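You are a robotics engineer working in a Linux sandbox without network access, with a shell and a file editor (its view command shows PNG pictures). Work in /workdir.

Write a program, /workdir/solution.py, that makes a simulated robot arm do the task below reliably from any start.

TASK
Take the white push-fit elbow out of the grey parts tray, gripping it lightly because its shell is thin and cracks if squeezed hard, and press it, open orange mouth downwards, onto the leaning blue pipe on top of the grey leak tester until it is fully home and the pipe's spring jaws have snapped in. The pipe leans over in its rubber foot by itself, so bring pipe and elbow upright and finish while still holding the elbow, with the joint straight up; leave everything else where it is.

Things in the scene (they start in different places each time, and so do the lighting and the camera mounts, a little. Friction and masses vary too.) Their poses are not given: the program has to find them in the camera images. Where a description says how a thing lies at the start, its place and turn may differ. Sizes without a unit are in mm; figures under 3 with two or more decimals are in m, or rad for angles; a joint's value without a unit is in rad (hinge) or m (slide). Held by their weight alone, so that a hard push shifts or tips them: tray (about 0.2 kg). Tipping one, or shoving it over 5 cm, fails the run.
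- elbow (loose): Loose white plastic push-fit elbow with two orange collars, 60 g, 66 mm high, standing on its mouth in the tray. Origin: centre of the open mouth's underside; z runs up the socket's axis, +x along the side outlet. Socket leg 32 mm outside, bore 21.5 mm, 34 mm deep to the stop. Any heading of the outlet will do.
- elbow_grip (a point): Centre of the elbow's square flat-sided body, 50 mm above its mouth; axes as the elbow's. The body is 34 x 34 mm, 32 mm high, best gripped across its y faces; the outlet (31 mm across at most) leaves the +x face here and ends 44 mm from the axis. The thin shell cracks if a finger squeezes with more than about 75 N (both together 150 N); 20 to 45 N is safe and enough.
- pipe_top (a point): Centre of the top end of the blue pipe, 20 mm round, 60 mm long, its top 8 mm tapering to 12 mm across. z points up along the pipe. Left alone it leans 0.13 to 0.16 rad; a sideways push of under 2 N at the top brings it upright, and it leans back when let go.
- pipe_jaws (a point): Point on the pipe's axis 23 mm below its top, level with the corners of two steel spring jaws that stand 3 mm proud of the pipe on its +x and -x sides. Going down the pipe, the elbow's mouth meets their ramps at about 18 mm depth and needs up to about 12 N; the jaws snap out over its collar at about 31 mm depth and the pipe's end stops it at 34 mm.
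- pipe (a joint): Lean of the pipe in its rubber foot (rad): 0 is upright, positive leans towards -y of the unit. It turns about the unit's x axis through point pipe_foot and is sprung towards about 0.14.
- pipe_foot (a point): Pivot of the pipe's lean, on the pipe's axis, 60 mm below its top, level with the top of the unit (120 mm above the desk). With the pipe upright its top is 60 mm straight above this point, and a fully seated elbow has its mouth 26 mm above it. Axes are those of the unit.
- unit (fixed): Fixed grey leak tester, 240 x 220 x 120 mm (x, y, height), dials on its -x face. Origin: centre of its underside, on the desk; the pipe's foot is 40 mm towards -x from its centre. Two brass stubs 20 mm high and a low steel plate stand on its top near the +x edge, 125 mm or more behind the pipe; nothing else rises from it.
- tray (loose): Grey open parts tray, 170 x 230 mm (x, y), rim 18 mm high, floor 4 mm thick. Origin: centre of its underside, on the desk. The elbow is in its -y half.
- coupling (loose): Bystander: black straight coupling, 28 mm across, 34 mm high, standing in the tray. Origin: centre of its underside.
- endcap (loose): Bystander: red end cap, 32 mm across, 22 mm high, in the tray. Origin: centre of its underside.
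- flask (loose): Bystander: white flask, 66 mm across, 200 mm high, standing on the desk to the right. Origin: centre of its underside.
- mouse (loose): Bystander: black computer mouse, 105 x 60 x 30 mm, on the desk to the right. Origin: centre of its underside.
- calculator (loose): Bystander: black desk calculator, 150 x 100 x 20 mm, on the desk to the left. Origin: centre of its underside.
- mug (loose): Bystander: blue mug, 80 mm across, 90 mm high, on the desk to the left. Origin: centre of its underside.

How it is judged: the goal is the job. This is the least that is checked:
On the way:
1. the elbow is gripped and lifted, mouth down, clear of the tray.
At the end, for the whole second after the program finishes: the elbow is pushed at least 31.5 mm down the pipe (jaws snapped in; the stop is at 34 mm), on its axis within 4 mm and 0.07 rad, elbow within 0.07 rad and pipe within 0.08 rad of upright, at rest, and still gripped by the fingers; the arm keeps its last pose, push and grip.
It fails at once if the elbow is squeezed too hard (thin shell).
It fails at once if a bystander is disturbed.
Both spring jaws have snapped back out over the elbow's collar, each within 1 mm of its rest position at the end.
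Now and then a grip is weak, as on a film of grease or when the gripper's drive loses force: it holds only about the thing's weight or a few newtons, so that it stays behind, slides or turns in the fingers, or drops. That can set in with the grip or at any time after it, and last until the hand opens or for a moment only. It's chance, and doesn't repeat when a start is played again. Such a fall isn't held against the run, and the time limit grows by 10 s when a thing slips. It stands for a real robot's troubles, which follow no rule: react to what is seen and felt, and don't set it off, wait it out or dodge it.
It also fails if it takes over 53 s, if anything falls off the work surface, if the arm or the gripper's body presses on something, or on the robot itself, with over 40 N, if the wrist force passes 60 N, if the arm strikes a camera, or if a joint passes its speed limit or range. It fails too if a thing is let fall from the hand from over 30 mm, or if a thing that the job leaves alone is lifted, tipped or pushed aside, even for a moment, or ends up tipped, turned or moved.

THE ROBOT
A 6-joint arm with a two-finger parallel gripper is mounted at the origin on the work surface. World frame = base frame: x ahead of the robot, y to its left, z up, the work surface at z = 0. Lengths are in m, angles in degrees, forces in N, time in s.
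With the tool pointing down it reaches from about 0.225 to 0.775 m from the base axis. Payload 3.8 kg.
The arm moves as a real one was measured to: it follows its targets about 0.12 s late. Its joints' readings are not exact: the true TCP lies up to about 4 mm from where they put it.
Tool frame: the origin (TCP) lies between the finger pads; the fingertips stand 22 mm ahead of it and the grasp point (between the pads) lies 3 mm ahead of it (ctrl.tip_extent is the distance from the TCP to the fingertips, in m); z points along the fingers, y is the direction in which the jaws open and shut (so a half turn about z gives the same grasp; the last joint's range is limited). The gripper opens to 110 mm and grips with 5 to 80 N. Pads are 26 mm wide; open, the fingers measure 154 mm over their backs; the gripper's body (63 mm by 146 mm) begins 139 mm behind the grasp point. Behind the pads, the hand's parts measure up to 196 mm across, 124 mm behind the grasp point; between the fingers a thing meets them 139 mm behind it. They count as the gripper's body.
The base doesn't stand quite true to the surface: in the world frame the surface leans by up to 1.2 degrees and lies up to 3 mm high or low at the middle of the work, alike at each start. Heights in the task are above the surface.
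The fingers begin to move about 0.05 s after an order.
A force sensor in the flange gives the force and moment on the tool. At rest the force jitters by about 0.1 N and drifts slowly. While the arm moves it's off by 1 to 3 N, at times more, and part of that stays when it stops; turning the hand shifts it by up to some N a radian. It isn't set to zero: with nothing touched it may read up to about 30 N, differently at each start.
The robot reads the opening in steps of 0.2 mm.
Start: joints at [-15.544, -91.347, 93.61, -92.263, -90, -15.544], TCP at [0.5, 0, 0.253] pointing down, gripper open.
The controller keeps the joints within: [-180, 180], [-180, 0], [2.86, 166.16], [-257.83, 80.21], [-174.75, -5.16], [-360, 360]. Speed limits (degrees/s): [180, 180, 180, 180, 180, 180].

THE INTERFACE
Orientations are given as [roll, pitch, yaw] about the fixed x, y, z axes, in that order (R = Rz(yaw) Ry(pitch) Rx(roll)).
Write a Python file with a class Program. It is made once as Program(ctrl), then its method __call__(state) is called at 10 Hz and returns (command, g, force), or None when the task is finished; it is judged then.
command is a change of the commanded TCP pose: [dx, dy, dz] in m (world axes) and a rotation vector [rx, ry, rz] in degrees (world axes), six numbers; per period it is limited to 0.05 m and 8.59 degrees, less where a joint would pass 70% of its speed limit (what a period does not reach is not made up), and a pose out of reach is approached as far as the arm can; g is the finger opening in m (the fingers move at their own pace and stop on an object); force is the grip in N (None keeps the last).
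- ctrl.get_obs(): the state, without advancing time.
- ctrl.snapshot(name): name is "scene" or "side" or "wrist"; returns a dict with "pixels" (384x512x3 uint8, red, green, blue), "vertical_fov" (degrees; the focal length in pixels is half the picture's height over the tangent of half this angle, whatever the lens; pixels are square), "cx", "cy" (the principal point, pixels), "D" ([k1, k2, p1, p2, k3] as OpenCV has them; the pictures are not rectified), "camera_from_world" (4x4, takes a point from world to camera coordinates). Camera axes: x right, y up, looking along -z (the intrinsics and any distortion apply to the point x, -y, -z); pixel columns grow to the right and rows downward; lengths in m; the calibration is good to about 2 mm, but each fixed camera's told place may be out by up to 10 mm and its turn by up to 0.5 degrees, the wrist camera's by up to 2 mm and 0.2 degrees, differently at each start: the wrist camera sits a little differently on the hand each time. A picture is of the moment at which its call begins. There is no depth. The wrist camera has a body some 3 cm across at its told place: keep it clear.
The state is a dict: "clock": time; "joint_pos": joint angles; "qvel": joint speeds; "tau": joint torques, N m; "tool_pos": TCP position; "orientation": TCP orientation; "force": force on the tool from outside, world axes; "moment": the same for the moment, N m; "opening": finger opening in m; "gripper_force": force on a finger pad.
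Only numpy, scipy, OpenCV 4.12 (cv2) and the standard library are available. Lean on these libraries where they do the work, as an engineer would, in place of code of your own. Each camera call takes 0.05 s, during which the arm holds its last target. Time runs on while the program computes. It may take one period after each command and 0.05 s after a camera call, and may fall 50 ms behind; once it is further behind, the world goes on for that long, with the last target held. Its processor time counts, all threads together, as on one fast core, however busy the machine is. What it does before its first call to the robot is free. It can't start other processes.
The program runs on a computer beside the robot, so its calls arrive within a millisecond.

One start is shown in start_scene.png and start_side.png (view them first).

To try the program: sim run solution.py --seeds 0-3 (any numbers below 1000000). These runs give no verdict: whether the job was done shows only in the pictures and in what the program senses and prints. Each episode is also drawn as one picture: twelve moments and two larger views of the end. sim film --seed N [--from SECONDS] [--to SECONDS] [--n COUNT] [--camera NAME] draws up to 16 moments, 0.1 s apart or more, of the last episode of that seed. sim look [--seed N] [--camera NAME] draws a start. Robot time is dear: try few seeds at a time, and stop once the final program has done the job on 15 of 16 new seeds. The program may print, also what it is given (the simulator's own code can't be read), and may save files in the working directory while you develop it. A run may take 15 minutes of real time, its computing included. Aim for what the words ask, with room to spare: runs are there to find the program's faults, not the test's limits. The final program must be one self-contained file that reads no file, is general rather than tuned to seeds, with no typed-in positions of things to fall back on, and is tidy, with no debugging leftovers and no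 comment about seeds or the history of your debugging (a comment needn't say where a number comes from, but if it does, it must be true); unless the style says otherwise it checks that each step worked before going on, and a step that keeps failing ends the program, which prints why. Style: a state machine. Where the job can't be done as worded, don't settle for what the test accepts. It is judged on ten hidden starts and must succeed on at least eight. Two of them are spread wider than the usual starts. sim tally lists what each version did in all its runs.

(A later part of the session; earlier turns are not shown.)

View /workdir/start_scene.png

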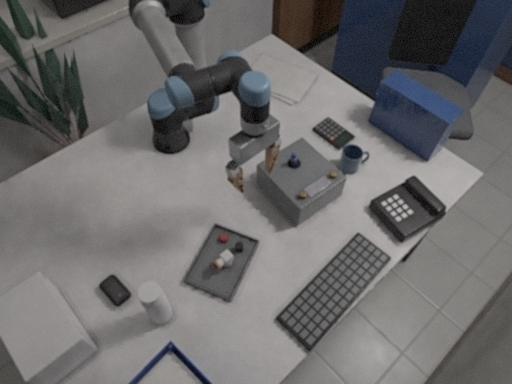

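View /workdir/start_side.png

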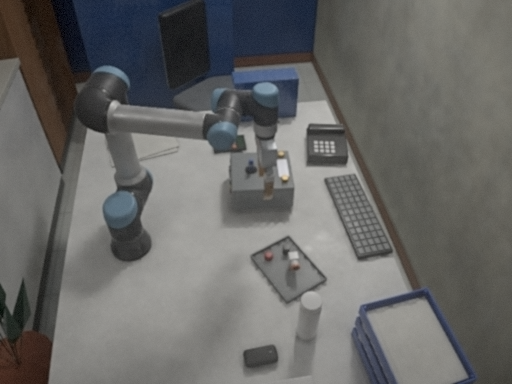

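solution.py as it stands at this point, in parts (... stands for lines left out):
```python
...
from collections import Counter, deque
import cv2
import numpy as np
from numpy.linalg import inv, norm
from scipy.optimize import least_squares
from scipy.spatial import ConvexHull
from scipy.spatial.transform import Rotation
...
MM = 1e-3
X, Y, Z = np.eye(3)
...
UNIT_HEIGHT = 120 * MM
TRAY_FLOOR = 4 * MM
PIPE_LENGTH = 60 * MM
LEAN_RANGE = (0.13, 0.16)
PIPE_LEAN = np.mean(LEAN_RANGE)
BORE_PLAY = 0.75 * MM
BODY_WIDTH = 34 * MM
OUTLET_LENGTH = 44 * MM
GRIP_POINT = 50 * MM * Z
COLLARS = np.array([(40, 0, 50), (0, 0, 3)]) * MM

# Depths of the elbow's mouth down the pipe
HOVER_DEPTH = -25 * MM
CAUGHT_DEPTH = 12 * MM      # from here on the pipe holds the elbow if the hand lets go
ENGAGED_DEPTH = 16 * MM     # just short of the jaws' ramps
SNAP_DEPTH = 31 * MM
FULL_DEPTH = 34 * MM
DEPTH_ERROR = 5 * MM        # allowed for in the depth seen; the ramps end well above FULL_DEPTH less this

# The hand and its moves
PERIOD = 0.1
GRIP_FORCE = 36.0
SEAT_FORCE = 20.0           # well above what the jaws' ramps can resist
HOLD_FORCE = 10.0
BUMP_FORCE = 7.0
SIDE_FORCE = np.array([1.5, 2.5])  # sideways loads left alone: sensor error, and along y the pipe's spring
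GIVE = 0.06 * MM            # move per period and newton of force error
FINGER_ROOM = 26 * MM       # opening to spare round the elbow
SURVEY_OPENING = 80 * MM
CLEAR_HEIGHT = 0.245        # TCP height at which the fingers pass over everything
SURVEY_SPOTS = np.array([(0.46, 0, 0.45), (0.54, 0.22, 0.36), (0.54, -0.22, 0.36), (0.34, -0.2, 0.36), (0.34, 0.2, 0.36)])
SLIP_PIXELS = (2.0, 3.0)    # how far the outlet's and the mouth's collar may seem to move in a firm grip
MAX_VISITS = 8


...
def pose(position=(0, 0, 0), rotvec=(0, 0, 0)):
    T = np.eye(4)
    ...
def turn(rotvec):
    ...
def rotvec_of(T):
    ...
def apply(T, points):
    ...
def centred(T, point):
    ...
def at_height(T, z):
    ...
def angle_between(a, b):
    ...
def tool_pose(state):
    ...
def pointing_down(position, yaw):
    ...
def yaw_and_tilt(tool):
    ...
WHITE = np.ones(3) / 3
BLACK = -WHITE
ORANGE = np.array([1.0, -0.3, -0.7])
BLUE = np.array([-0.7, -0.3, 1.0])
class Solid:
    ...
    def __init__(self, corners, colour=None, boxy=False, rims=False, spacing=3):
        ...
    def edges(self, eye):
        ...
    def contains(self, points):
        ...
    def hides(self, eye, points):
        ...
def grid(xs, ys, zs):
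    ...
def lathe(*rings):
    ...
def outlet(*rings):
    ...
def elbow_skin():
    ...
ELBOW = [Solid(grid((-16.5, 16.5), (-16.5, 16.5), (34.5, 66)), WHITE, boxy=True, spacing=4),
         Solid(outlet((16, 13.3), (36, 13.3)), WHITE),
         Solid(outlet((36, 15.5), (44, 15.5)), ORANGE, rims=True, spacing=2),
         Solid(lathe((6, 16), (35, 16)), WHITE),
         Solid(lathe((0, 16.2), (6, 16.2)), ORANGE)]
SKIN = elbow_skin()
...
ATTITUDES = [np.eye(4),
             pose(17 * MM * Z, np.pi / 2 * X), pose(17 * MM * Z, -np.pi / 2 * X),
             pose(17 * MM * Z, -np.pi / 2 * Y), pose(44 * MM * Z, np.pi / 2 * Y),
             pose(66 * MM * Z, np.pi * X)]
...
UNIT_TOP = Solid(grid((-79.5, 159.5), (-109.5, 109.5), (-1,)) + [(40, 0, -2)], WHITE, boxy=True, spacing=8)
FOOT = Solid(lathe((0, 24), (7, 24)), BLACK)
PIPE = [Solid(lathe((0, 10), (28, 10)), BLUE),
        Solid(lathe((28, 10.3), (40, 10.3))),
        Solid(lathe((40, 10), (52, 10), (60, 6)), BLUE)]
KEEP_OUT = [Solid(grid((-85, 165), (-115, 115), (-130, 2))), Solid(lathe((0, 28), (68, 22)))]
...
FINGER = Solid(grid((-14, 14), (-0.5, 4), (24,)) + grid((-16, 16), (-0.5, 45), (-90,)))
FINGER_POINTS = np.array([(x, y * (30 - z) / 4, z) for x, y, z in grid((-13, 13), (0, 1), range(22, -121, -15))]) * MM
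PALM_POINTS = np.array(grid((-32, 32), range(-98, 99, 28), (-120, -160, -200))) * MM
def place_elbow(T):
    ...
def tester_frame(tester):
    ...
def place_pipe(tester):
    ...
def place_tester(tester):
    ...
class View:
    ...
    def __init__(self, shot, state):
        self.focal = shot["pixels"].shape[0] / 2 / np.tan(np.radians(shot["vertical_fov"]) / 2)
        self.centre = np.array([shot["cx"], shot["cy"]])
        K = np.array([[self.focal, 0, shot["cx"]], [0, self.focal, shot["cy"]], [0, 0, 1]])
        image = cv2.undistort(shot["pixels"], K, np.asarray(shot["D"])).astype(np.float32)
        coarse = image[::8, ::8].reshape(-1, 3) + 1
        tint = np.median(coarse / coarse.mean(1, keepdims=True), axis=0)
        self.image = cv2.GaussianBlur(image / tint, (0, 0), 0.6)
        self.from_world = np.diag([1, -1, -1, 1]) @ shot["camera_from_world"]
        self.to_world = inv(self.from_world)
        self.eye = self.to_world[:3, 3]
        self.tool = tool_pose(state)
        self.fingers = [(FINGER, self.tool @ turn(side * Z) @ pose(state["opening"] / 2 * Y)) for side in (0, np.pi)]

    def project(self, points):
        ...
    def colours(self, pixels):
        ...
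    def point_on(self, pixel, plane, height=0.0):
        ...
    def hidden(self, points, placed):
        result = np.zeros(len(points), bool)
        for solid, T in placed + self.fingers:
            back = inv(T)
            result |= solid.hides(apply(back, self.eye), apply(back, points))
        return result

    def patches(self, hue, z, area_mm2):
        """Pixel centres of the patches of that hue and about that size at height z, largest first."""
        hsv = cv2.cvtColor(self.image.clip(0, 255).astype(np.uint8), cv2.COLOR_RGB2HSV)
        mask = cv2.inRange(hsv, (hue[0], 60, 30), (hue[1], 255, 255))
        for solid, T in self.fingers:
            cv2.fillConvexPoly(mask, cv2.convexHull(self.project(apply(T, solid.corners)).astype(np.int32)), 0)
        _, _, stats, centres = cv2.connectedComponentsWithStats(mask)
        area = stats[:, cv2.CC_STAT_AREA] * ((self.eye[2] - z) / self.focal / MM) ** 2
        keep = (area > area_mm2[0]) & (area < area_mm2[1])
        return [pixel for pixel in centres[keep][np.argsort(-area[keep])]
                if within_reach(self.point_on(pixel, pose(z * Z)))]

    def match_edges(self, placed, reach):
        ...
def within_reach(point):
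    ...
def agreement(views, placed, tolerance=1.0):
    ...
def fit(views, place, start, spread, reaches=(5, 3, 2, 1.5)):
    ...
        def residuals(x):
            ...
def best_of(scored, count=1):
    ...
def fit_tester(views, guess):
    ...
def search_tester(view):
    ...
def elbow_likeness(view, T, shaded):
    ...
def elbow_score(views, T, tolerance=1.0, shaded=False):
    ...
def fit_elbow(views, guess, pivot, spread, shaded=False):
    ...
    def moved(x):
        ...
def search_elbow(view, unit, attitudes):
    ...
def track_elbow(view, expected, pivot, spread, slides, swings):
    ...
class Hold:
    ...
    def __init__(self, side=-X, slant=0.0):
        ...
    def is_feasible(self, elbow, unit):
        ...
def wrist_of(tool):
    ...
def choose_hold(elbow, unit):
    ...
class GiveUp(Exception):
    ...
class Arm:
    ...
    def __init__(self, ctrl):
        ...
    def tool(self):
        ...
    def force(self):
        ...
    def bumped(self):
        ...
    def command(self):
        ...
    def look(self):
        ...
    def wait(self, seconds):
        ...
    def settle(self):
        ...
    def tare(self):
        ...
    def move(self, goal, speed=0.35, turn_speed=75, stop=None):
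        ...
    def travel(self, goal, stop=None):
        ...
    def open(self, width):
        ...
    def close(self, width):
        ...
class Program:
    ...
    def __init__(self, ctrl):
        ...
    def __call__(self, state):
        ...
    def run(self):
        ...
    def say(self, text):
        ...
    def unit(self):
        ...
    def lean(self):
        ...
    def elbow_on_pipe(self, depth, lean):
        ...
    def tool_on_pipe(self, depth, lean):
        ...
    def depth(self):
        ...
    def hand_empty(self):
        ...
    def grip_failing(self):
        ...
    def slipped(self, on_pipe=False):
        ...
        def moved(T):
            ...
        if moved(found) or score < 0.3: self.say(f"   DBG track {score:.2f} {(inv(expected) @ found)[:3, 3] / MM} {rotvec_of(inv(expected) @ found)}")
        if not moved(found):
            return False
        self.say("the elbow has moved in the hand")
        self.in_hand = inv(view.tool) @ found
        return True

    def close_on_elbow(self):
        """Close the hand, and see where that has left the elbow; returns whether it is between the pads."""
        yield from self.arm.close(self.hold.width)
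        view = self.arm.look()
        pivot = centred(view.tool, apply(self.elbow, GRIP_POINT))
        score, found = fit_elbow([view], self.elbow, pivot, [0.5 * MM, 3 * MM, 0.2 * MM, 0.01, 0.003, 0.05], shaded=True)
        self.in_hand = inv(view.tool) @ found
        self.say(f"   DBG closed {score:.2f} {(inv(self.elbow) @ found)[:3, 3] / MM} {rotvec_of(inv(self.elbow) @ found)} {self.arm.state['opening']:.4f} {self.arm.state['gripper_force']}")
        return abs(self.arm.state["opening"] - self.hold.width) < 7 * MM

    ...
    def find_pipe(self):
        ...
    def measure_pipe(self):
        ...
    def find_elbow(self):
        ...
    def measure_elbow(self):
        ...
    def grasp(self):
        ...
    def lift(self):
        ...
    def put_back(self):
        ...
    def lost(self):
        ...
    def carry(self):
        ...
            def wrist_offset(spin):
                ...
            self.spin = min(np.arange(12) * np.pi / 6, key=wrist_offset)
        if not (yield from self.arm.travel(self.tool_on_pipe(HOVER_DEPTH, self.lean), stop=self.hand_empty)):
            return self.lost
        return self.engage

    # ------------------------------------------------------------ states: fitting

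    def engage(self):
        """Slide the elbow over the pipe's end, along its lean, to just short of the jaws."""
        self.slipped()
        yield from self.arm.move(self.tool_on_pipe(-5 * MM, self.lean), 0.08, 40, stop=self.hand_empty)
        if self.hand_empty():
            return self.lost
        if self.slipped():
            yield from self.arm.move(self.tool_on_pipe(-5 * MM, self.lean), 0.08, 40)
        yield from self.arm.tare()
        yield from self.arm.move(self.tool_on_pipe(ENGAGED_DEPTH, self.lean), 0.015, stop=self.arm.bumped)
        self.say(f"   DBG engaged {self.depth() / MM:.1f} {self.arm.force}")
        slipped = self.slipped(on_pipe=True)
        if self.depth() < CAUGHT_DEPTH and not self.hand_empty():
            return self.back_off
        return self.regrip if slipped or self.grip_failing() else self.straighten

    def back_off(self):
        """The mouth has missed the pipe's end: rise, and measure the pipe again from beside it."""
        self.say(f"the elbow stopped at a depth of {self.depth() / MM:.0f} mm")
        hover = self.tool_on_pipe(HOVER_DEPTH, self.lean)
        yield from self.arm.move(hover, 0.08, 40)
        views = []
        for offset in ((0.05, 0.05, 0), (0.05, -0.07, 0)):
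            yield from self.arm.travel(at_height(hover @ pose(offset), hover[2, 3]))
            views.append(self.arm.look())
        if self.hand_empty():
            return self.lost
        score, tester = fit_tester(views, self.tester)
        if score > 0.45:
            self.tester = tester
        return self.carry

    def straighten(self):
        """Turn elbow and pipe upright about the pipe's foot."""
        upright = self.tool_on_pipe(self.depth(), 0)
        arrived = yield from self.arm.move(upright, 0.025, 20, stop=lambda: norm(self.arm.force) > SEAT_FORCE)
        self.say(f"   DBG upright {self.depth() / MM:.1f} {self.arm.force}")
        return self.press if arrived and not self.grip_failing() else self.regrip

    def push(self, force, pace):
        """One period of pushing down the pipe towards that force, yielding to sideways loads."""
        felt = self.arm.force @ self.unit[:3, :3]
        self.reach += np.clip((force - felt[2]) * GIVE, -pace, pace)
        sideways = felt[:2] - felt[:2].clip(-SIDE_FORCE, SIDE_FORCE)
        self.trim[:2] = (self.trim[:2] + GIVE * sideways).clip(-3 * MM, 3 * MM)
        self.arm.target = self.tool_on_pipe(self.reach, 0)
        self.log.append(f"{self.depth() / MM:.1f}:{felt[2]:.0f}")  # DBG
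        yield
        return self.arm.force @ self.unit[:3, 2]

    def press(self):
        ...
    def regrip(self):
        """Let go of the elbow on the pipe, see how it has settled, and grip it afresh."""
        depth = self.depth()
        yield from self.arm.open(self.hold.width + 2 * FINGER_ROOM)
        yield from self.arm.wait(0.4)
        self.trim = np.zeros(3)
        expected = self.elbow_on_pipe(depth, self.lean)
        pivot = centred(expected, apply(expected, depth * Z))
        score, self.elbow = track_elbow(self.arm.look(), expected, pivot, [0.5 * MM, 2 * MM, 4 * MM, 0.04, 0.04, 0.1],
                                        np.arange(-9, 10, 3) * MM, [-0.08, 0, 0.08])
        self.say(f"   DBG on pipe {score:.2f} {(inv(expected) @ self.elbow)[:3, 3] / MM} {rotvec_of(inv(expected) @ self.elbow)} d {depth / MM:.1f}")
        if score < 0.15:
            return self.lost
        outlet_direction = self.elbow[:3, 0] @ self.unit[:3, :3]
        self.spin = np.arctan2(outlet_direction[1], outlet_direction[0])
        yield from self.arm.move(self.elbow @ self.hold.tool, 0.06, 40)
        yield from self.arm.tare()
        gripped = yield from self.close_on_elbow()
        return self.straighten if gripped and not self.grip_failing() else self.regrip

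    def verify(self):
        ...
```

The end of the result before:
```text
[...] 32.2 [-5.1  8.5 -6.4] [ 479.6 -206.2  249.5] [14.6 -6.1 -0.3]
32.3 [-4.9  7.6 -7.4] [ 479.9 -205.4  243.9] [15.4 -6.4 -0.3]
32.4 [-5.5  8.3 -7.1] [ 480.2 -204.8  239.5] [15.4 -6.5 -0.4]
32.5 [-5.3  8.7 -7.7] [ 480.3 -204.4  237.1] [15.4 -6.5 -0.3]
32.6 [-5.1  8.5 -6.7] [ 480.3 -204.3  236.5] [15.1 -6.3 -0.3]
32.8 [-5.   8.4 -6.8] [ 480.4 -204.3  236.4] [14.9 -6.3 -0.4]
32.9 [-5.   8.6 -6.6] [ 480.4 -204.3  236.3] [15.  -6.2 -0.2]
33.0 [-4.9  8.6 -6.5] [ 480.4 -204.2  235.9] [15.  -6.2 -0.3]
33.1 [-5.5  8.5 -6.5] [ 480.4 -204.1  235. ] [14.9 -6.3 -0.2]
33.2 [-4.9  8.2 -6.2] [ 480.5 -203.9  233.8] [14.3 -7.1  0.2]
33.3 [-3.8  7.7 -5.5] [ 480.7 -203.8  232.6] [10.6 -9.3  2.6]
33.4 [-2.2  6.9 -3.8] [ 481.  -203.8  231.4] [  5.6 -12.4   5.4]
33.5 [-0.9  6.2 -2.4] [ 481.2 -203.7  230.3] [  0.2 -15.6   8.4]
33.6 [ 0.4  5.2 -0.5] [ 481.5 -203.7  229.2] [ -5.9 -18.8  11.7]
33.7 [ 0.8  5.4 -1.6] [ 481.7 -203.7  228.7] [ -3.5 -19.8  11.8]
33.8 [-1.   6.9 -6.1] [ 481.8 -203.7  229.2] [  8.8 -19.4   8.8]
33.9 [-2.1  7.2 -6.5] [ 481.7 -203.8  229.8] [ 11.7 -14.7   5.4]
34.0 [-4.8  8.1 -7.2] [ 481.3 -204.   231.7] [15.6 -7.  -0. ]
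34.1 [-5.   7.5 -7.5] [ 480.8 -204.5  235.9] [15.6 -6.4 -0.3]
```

```bash
cd /workdir; python3 - <<'E'
s=open('solution.py').read()
def rep(a,b):
    global s
    assert a in s,a
    s=s.replace(a,b)
rep("DEPTH_ERROR = 5 * MM ","DEPTH_ERROR = 6 * MM ")
a=s.index("    def engage("); b=s.index("    def back_off")
s=s[:a]+'''    def engage(self):
        """Slide the elbow over the pipe's end, along its lean, to just short of the jaws."""
        if self.hold.slant:
            self.sight_pipe([self.arm.look()])
        self.slipped()
        self.reach = -5 * MM
        yield from self.arm.move(self.tool_on_pipe(self.reach, self.lean), 0.08, 40, stop=self.hand_empty)
        if self.hand_empty():
            return self.regrip
        if self.slipped():
            yield from self.arm.move(self.tool_on_pipe(self.reach, self.lean), 0.08, 40)
        yield from self.arm.tare()
        self.log = []  # DBG
        for _ in range(40):
            yield from self.push(BUMP_FORCE, min(1.5 * MM, ENGAGED_DEPTH - self.reach), self.lean, 4 * GIVE)
            if self.reach > ENGAGED_DEPTH - 0.1 * MM:
                break
        yield from self.arm.settle()
        self.say(f"   DBG engaged {self.depth() / MM:.1f} {self.arm.force} {self.trim / MM} " + " ".join(self.log))
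        if self.hand_empty():
            return self.regrip
        slipped = self.slipped(on_pipe=True)
        if self.depth() < CAUGHT_DEPTH:
            return self.back_off
        return self.regrip if slipped or self.grip_failing() else self.straighten

'''+s[b:]
rep('''        score, tester = fit_tester(views, self.tester)
        if score > 0.45:
            self.tester = tester
        return self.carry''','''        self.sight_pipe(views)
        return self.carry''')
rep('''    def close_on_elbow(self):''','''    def sight_pipe(self, views):
        """Correct the pipe's place as it is seen from the hand's present attitude, past the held elbow."""
        for view in views:
            view.screens += place_elbow(view.tool @ self.in_hand)

        def place(foot):
            return place_pipe(np.r_[foot, self.tester[3:]])

        foot = fit(views, place, self.tester[:3], [2 * MM] * 3)
        self.say(f"   DBG sight {agreement(views, place(foot)):.2f} {(foot - self.tester[:3]) / MM}")
        if agreement(views, place(foot)) > 0.4:
            self.tester[:3] = foot

    def close_on_elbow(self):''')
rep("self.fingers = [","self.screens = [")
rep("placed + self.fingers","placed + self.screens"); rep("in self.fingers:","in self.screens:")
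rep("        self.screens = [","        # What the hand puts in the way of the scene: its fingers, and anything it is known to hold.\n        self.screens = [")
rep('''    def push(self, force, pace):
        """One period of pushing down the pipe towards that force, yielding to sideways loads."""''','''    def push(self, force, pace, lean=0.0, give=GIVE):
        """One period of pushing down the pipe towards that force, yielding to sideways loads."""''')
rep("(force - felt[2]) * GIVE, -pace, pace)","(force - felt[2]) * give, -MM, pace)")
rep(".clip(-3 * MM, 3 * MM)",".clip(-5 * MM, 5 * MM)")
rep("self.tool_on_pipe(self.reach, 0)","self.tool_on_pipe(self.reach, lean)")
rep('''        depth = self.depth()
        yield from self.arm.open(self.hold.width + 2''','''        depth = np.clip(self.depth(), RAMP_DEPTH, FULL_DEPTH)
        yield from self.arm.open(self.hold.width + 2''')
rep("SNAP_DEPTH = 31","RAMP_DEPTH = 18 * MM\nSNAP_DEPTH = 31")
rep("self.hold.width + 2 * FINGER_ROOM)","min(self.hold.width + 2 * FINGER_ROOM, MAX_OPENING))")
rep("SURVEY_OPENING = 80","MAX_OPENING = 110 * MM\nSURVEY_OPENING = 80")
open('solution.py','w').write(s)
E
cat > inj2.py <<'E'

class Program(Program):
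    """weak grip emulation that hides the low pad force; lasts until the hand opens"""
    t0 = None; over = False
    def say(s, text):
        if text == TRIGGER and s.t0 is None: s.t0 = s.arm.state['clock']
        super().say(text)
    def __call__(s, st):
        on = s.t0 is not None and not s.over and st['clock'] - s.t0 >= DELAY
        if on: st = dict(st, gripper_force=36.0)
        r = super().__call__(st)
        if r is not None and on:
            if r[1] > 0.04: s.over = True
            else: return r[0], GAP, 5.0
        return r
E
(cat solution.py wrap.py; echo "TRIGGER='lift'; DELAY=1.1"; cat inj.py) > dev_a.py
(cat solution.py wrap.py; echo "TRIGGER='carry'; DELAY=1.6"; cat inj.py) > dev_b.py
(cat solution.py wrap.py; echo "TRIGGER='lift'; DELAY=0.0; GAP=0.0355"; cat inj2.py) > dev_c.py
(cat solution.py wrap.py; echo "TRIGGER='press'; DELAY=0.0; GAP=0.0338"; cat inj2.py) > dev_d.py
sim run dev_a.py --seeds 13; sim run dev_b.py --seeds 14; sim run dev_c.py --seeds 15; sim run dev_d.py --seeds 16
```

```text
seed 13: ran (23.53 s, 2.43 s of it while the program computed)
  peaks (forces smoothed over 0.04 s; joint_speed as a share of its limit): {'wrist_N': 5.49, 'joint_speed': 0.5}
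  printed:
      0.0 s  find_pipe
      1.1 s     DBG pipe 0.57 [0.455 0.259 0.115 0.001 0.    6.095 0.146]
      1.1 s     DBG elbow 0.67
      1.1 s  measure_pipe
      5.3 s     DBG pipe 0.69 [ 0.456  0.253  0.124  0.001 -0.006  6.093  0.149]
      5.3 s  measure_elbow
      8.5 s     DBG elbow 0.62 [ 0.551 -0.176  0.006] [ 0.001 -0.     0.903] h 1.7
     10.5 s     DBG elbow 0.60 [ 0.552 -0.176  0.007] [ 0.001 -0.001  0.907] h 2.3
     10.5 s  grasp
     12.8 s     DBG closed 0.50 [0.59  1.132 0.018] [-0.002 -0.001  0.018] 0.0319 35.99958319449797
     12.8 s  lift
       INJECT
     14.5 s  lost
     14.5 s  the elbow has dropped out of the hand
     14.9 s  find_elbow
     18.1 s     DBG elbow 0.30 (array([ 0.659, -0.289,  0.009]), array([-0.005,  0.004,  1.   ]))
     18.1 s  measure_elbow
     21.4 s     DBG elbow 0.43 [ 0.67  -0.291  0.07 ] [ 2.878 -0.989 -0.107] h 65.0
     21.4 s  giving up: the elbow has landed upside down, and I cannot turn it that far
    data/r_015_24130_278.pkl
seed 13 drawn, picture: /workdir/pics/film_18_13.png
1 run
seed 14: ran (46.55 s, 2.6 s of it while the program computed)
  peaks (forces smoothed over 0.04 s; joint_speed as a share of its limit): {'wrist_N': 20.58, 'joint_speed': 0.32}
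  printed:
      0.0 s  find_pipe
      1.1 s     DBG pipe 0.66 [0.508 0.207 0.125 0.    0.    0.285 0.147]
      1.1 s     DBG elbow 0.33
      1.1 s  measure_pipe
      5.0 s     DBG pipe 0.68 [ 0.507  0.207  0.124  0.012 -0.002  0.288  0.151]
      5.0 s  measure_elbow
      9.0 s     DBG elbow 0.56 [ 0.496 -0.325  0.005] [ 0.    -0.     0.371] h 7.3
     11.0 s     DBG elbow 0.56 [ 0.496 -0.324  0.005] [ 0.    -0.     0.376] h 7.3
     11.0 s  grasp
     13.3 s     DBG closed 0.52 [0.685 1.095 0.015] [ 0.003 -0.     0.007] 0.0338 2.3912979662418365
     13.3 s  put_back
     13.3 s  the grip is weak
     14.5 s     DBG elbow 0.46 [ 0.496 -0.323  0.005]
     14.5 s  grasp
     16.6 s     DBG closed 0.53 [-0.054  0.631 -0.021] [0.002 0.    0.009] 0.0319 35.991786795363794
     16.6 s  lift
     18.6 s  carry
       INJECT
     21.0 s  lost
     21.0 s  the elbow has dropped out of the hand
     21.4 s  find_elbow
     22.7 s     DBG elbow 0.36 (array([0.627, 0.038, 0.023]), array([-0.006,  1.   , -0.01 ]))
     22.7 s  measure_elbow
     25.7 s     DBG elbow 0.47 [0.627 0.038 0.022] [ 1.535 -0.512 -0.562] h 20.1
     29.6 s     DBG elbow 0.46 [0.628 0.039 0.022] [ 1.531 -0.509 -0.556] h 20.3
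     29.6 s  grasp
     31.9 s     DBG closed 0.36 [ 0.151  0.116 -0.251] [-0.001  0.008  0.01 ] 0.0587 35.96851321961367
     31.9 s  lift
     34.0 s  carry
     37.4 s  engage
     37.4 s     DBG sight 0.52 [-0.701  1.067  2.211]
     40.0 s     DBG engaged 15.9 [1.334 0.056 0.228] [0.011 0.    0.   ] -5.0:-0 -4.7:0 -3.5:0 -2.1:1 -0.6:1 0.9:-0 2.4:0 3.9:0 5.4:0 6.8:1 8.3:1 9.7:1 11.1:1 12.6:1 14.1:1
     40.0 s  straighten
     41.1 s     DBG upright 15.9 [ 2.135 -0.998 -0.751]
     41.1 s  press
     44.2 s     DBG 15.9:-1 16.1:1 16.8:0 17.7:2 18.6:4 19.4:7 20.3:8 21.0:8 21.8:9 22.8:0 23.6:3 24.5:3 25.6:3 26.5:3 27.5:3 28.6:3 29.5:-2 30.7:-1 31.1:1 31.5:1 31.9:1 32.3:1 32.7:1 32.9:6 33.0:10 33.1:14 33.3:18 33.4:21
     44.2 s  verify
     45.2 s  depth 33.1 mm, push 11 N, tilt 0.002 rad
     45.2 s     DBG [ 0.827 -2.056 10.736] trim [-0.323 -0.653  0.   ]
     45.2 s  done: the elbow is home and upright
    data/r_016_25181_658.pkl
seed 14 drawn, picture: /workdir/pics/film_19_14.png
1 run
seed 15: ran (29.67 s, 0.87 s of it while the program computed)
  peaks (forces smoothed over 0.04 s; joint_speed as a share of its limit): {'wrist_N': 20.04, 'joint_speed': 0.31}
  printed:
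      0.0 s  find_pipe
      1.1 s     DBG pipe 0.76 [ 0.516 -0.175  0.119  0.001 -0.    -0.364  0.146]
      1.1 s     DBG elbow 0.67
      1.1 s  measure_pipe
      4.7 s     DBG pipe 0.68 [ 0.518 -0.174  0.122  0.01  -0.001 -0.363  0.15 ]
      4.7 s  measure_elbow
      7.9 s     DBG elbow 0.59 [0.497 0.232 0.01 ] [ 0.001  0.    -1.498] h 3.9
      9.9 s     DBG elbow 0.57 [0.497 0.232 0.01 ] [ 0.001  0.    -1.488] h 4.0
      9.9 s  grasp
     12.2 s     DBG closed 0.48 [ 0.065 -1.687  0.004] [-0.    -0.001  0.019] 0.0319 35.99959002051037
     12.2 s  lift
     12.8 s     DBG track 0.50 [  0.438  -0.679 -14.84 ] [-0.    -0.016 -0.001]
     12.8 s  the elbow has moved in the hand
     12.8 s  put_back
     12.8 s  the grip is weak
     14.1 s     DBG elbow 0.56 [0.495 0.232 0.01 ]
     14.1 s  grasp
     16.2 s     DBG closed 0.46 [ 0.337 -1.606  0.023] [ 0.001 -0.001  0.019] 0.0319 35.99911778321257
     16.2 s  lift
     18.2 s  carry
     20.5 s  engage
     23.0 s     DBG engaged 16.0 [-0.154  0.813  0.277] [0. 0. 0.] -5.0:0 -4.7:0 -3.5:0 -2.1:-0 -0.6:-0 0.9:-0 2.4:-0 3.9:0 5.3:-0 6.9:0 8.4:-0 9.9:1 11.4:0 12.9:-0
     23.0 s  straighten
     24.2 s     DBG upright 16.1 [-0.999 -0.216 -1.111]
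     24.2 s  press
     27.3 s     DBG 16.1:-1 16.2:-0 17.0:-0 18.0:1 18.9:3 19.7:5 20.5:6 21.3:7 22.3:6 23.4:1 24.3:1 25.3:1 26.5:1 27.3:1 28.3:1 29.5:1 30.7:-2 31.0:-1 31.3:-1 31.7:-0 32.1:-0 32.5:-0 32.9:2 33.1:5 33.2:9 33.3:12 33.5:15 33.6:18 33.6:20
     27.3 s  verify
     28.3 s  depth 33.3 mm, push 10 N, tilt 0.003 rad
     28.3 s     DBG [ 0.471 -0.257 10.209] trim [-0.906  0.     0.   ]
     28.3 s  done: the elbow is home and upright
    data/r_017_26862_216.pkl
seed 15 drawn, picture: /workdir/pics/film_20_15.png
1 run
seed 16: stopped at 53.00 s: out of time (53.0 s, 11.78 s of it while the program computed)
  peaks (forces smoothed over 0.04 s; joint_speed as a share of its limit): {'wrist_N': 7.07, 'joint_speed': 0.43}
  printed:
      0.0 s  find_pipe
      1.1 s     DBG pipe 0.69 [ 0.504  0.187  0.125  0.001 -0.    -0.121  0.146]
      1.1 s     DBG elbow 0.21
      1.1 s  measure_pipe
      5.0 s     DBG pipe 0.64 [ 0.503  0.187  0.124  0.006 -0.003 -0.121  0.149]
      5.0 s  measure_elbow
      7.7 s     DBG elbow 0.56 [ 0.458 -0.179  0.007] [ 0.     0.001 -2.671] h 4.8
      9.7 s     DBG elbow 0.56 [ 0.458 -0.179  0.006] [ 0.     0.001 -2.663] h 4.6
      9.7 s  grasp
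     11.9 s     DBG closed 0.54 [0.682 0.271 0.022] [ 0.002 -0.     0.009] 0.0319 35.999958738684654
     11.9 s  lift
     13.9 s  carry
     15.6 s  engage
     18.1 s     DBG engaged 16.0 [-0.687 -0.079  0.301] [0. 0. 0.] -5.0:0 -4.7:0 -3.6:-0 -2.1:0 -0.6:1 0.9:0 2.4:0 3.9:-0 5.4:0 6.9:0 8.4:1 9.9:0 11.4:0 12.9:0
     18.1 s  straighten
     19.2 s     DBG upright 16.1 [-1.447 -1.8   -0.057]
     19.2 s  press
     20.5 s     DBG track 0.49 [ 0.542 -0.207  5.156] [ 0.   -0.03  0.  ]
     20.5 s  the elbow has moved in the hand
     20.5 s     DBG 16.1:-0 16.3:1 17.1:1 18.0:2 18.9:6 19.5:8 20.3:8 21.0:8 21.8:8 22.4:8 23.1:9 23.8:9
     20.5 s  regrip
     21.4 s     DBG on pipe 0.15 [ 1.343 -0.477  5.887] [ 0.01  -0.064  0.143] d 19.3
     21.4 s  lost
     21.4 s  the elbow has dropped out of the hand
     21.9 s  find_elbow
     23.4 s     DBG elbow 0.35 (array([0.486, 0.158, 0.124]), array([-0.002, -0.006,  1.   ]))
     23.4 s  measure_elbow
     26.2 s     DBG elbow 0.06 [0.362 0.174 0.025] [-1.562 -0.094  0.118] h 21.1
     26.2 s  find_elbow
     28.2 s     DBG elbow 0.49 (array([0.462, 0.166, 0.168]), array([-1.   ,  0.006,  0.002]))
     28.2 s  measure_elbow
     31.3 s     DBG elbow 0.08 [0.435 0.526 0.028] [-0.687  1.866 -1.869] h 21.8
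     31.3 s  find_elbow
     33.4 s     DBG elbow 0.17 (array([0.415, 0.16 , 0.124]), array([0.002, 0.006, 1.   ]))
     35.8 s     DBG elbow 0.41 (array([0.502, 0.156, 0.124]), array([-0.002, -0.006,  1.   ]))
     35.8 s  measure_elbow
     38.9 s     DBG elbow 0.00 [0.498 0.155 0.126] [ 0.029 -0.058  3.07 ] h 121.8
     38.9 s  find_elbow
     40.7 s     DBG elbow 0.48 (array([0.487, 0.162, 0.124]), array([-0.002, -0.006,  1.   ]))
     40.7 s  measure_elbow
     43.7 s     DBG elbow 0.09 [0.407 0.179 0.126] [ 0.006 -0.005  0.051] h 121.8
     43.7 s  find_elbow
     45.6 s     DBG elbow 0.44 (array([0.497, 0.159, 0.124]), array([-0.002, -0.006,  1.   ]))
     45.6 s  measure_elbow
     48.5 s     DBG elbow 0.04 [0.348 0.243 0.074] [-3.132 -0.145  0.01 ] h 70.0
     48.5 s  find_elbow
     50.6 s     DBG elbow 0.33 (array([0.504, 0.151, 0.124]), array([-0.002, -0.006,  1.   ]))
     50.6 s  measure_elbow
seed 16 drawn, picture: /workdir/pics/film_21_16.png
1 run
```

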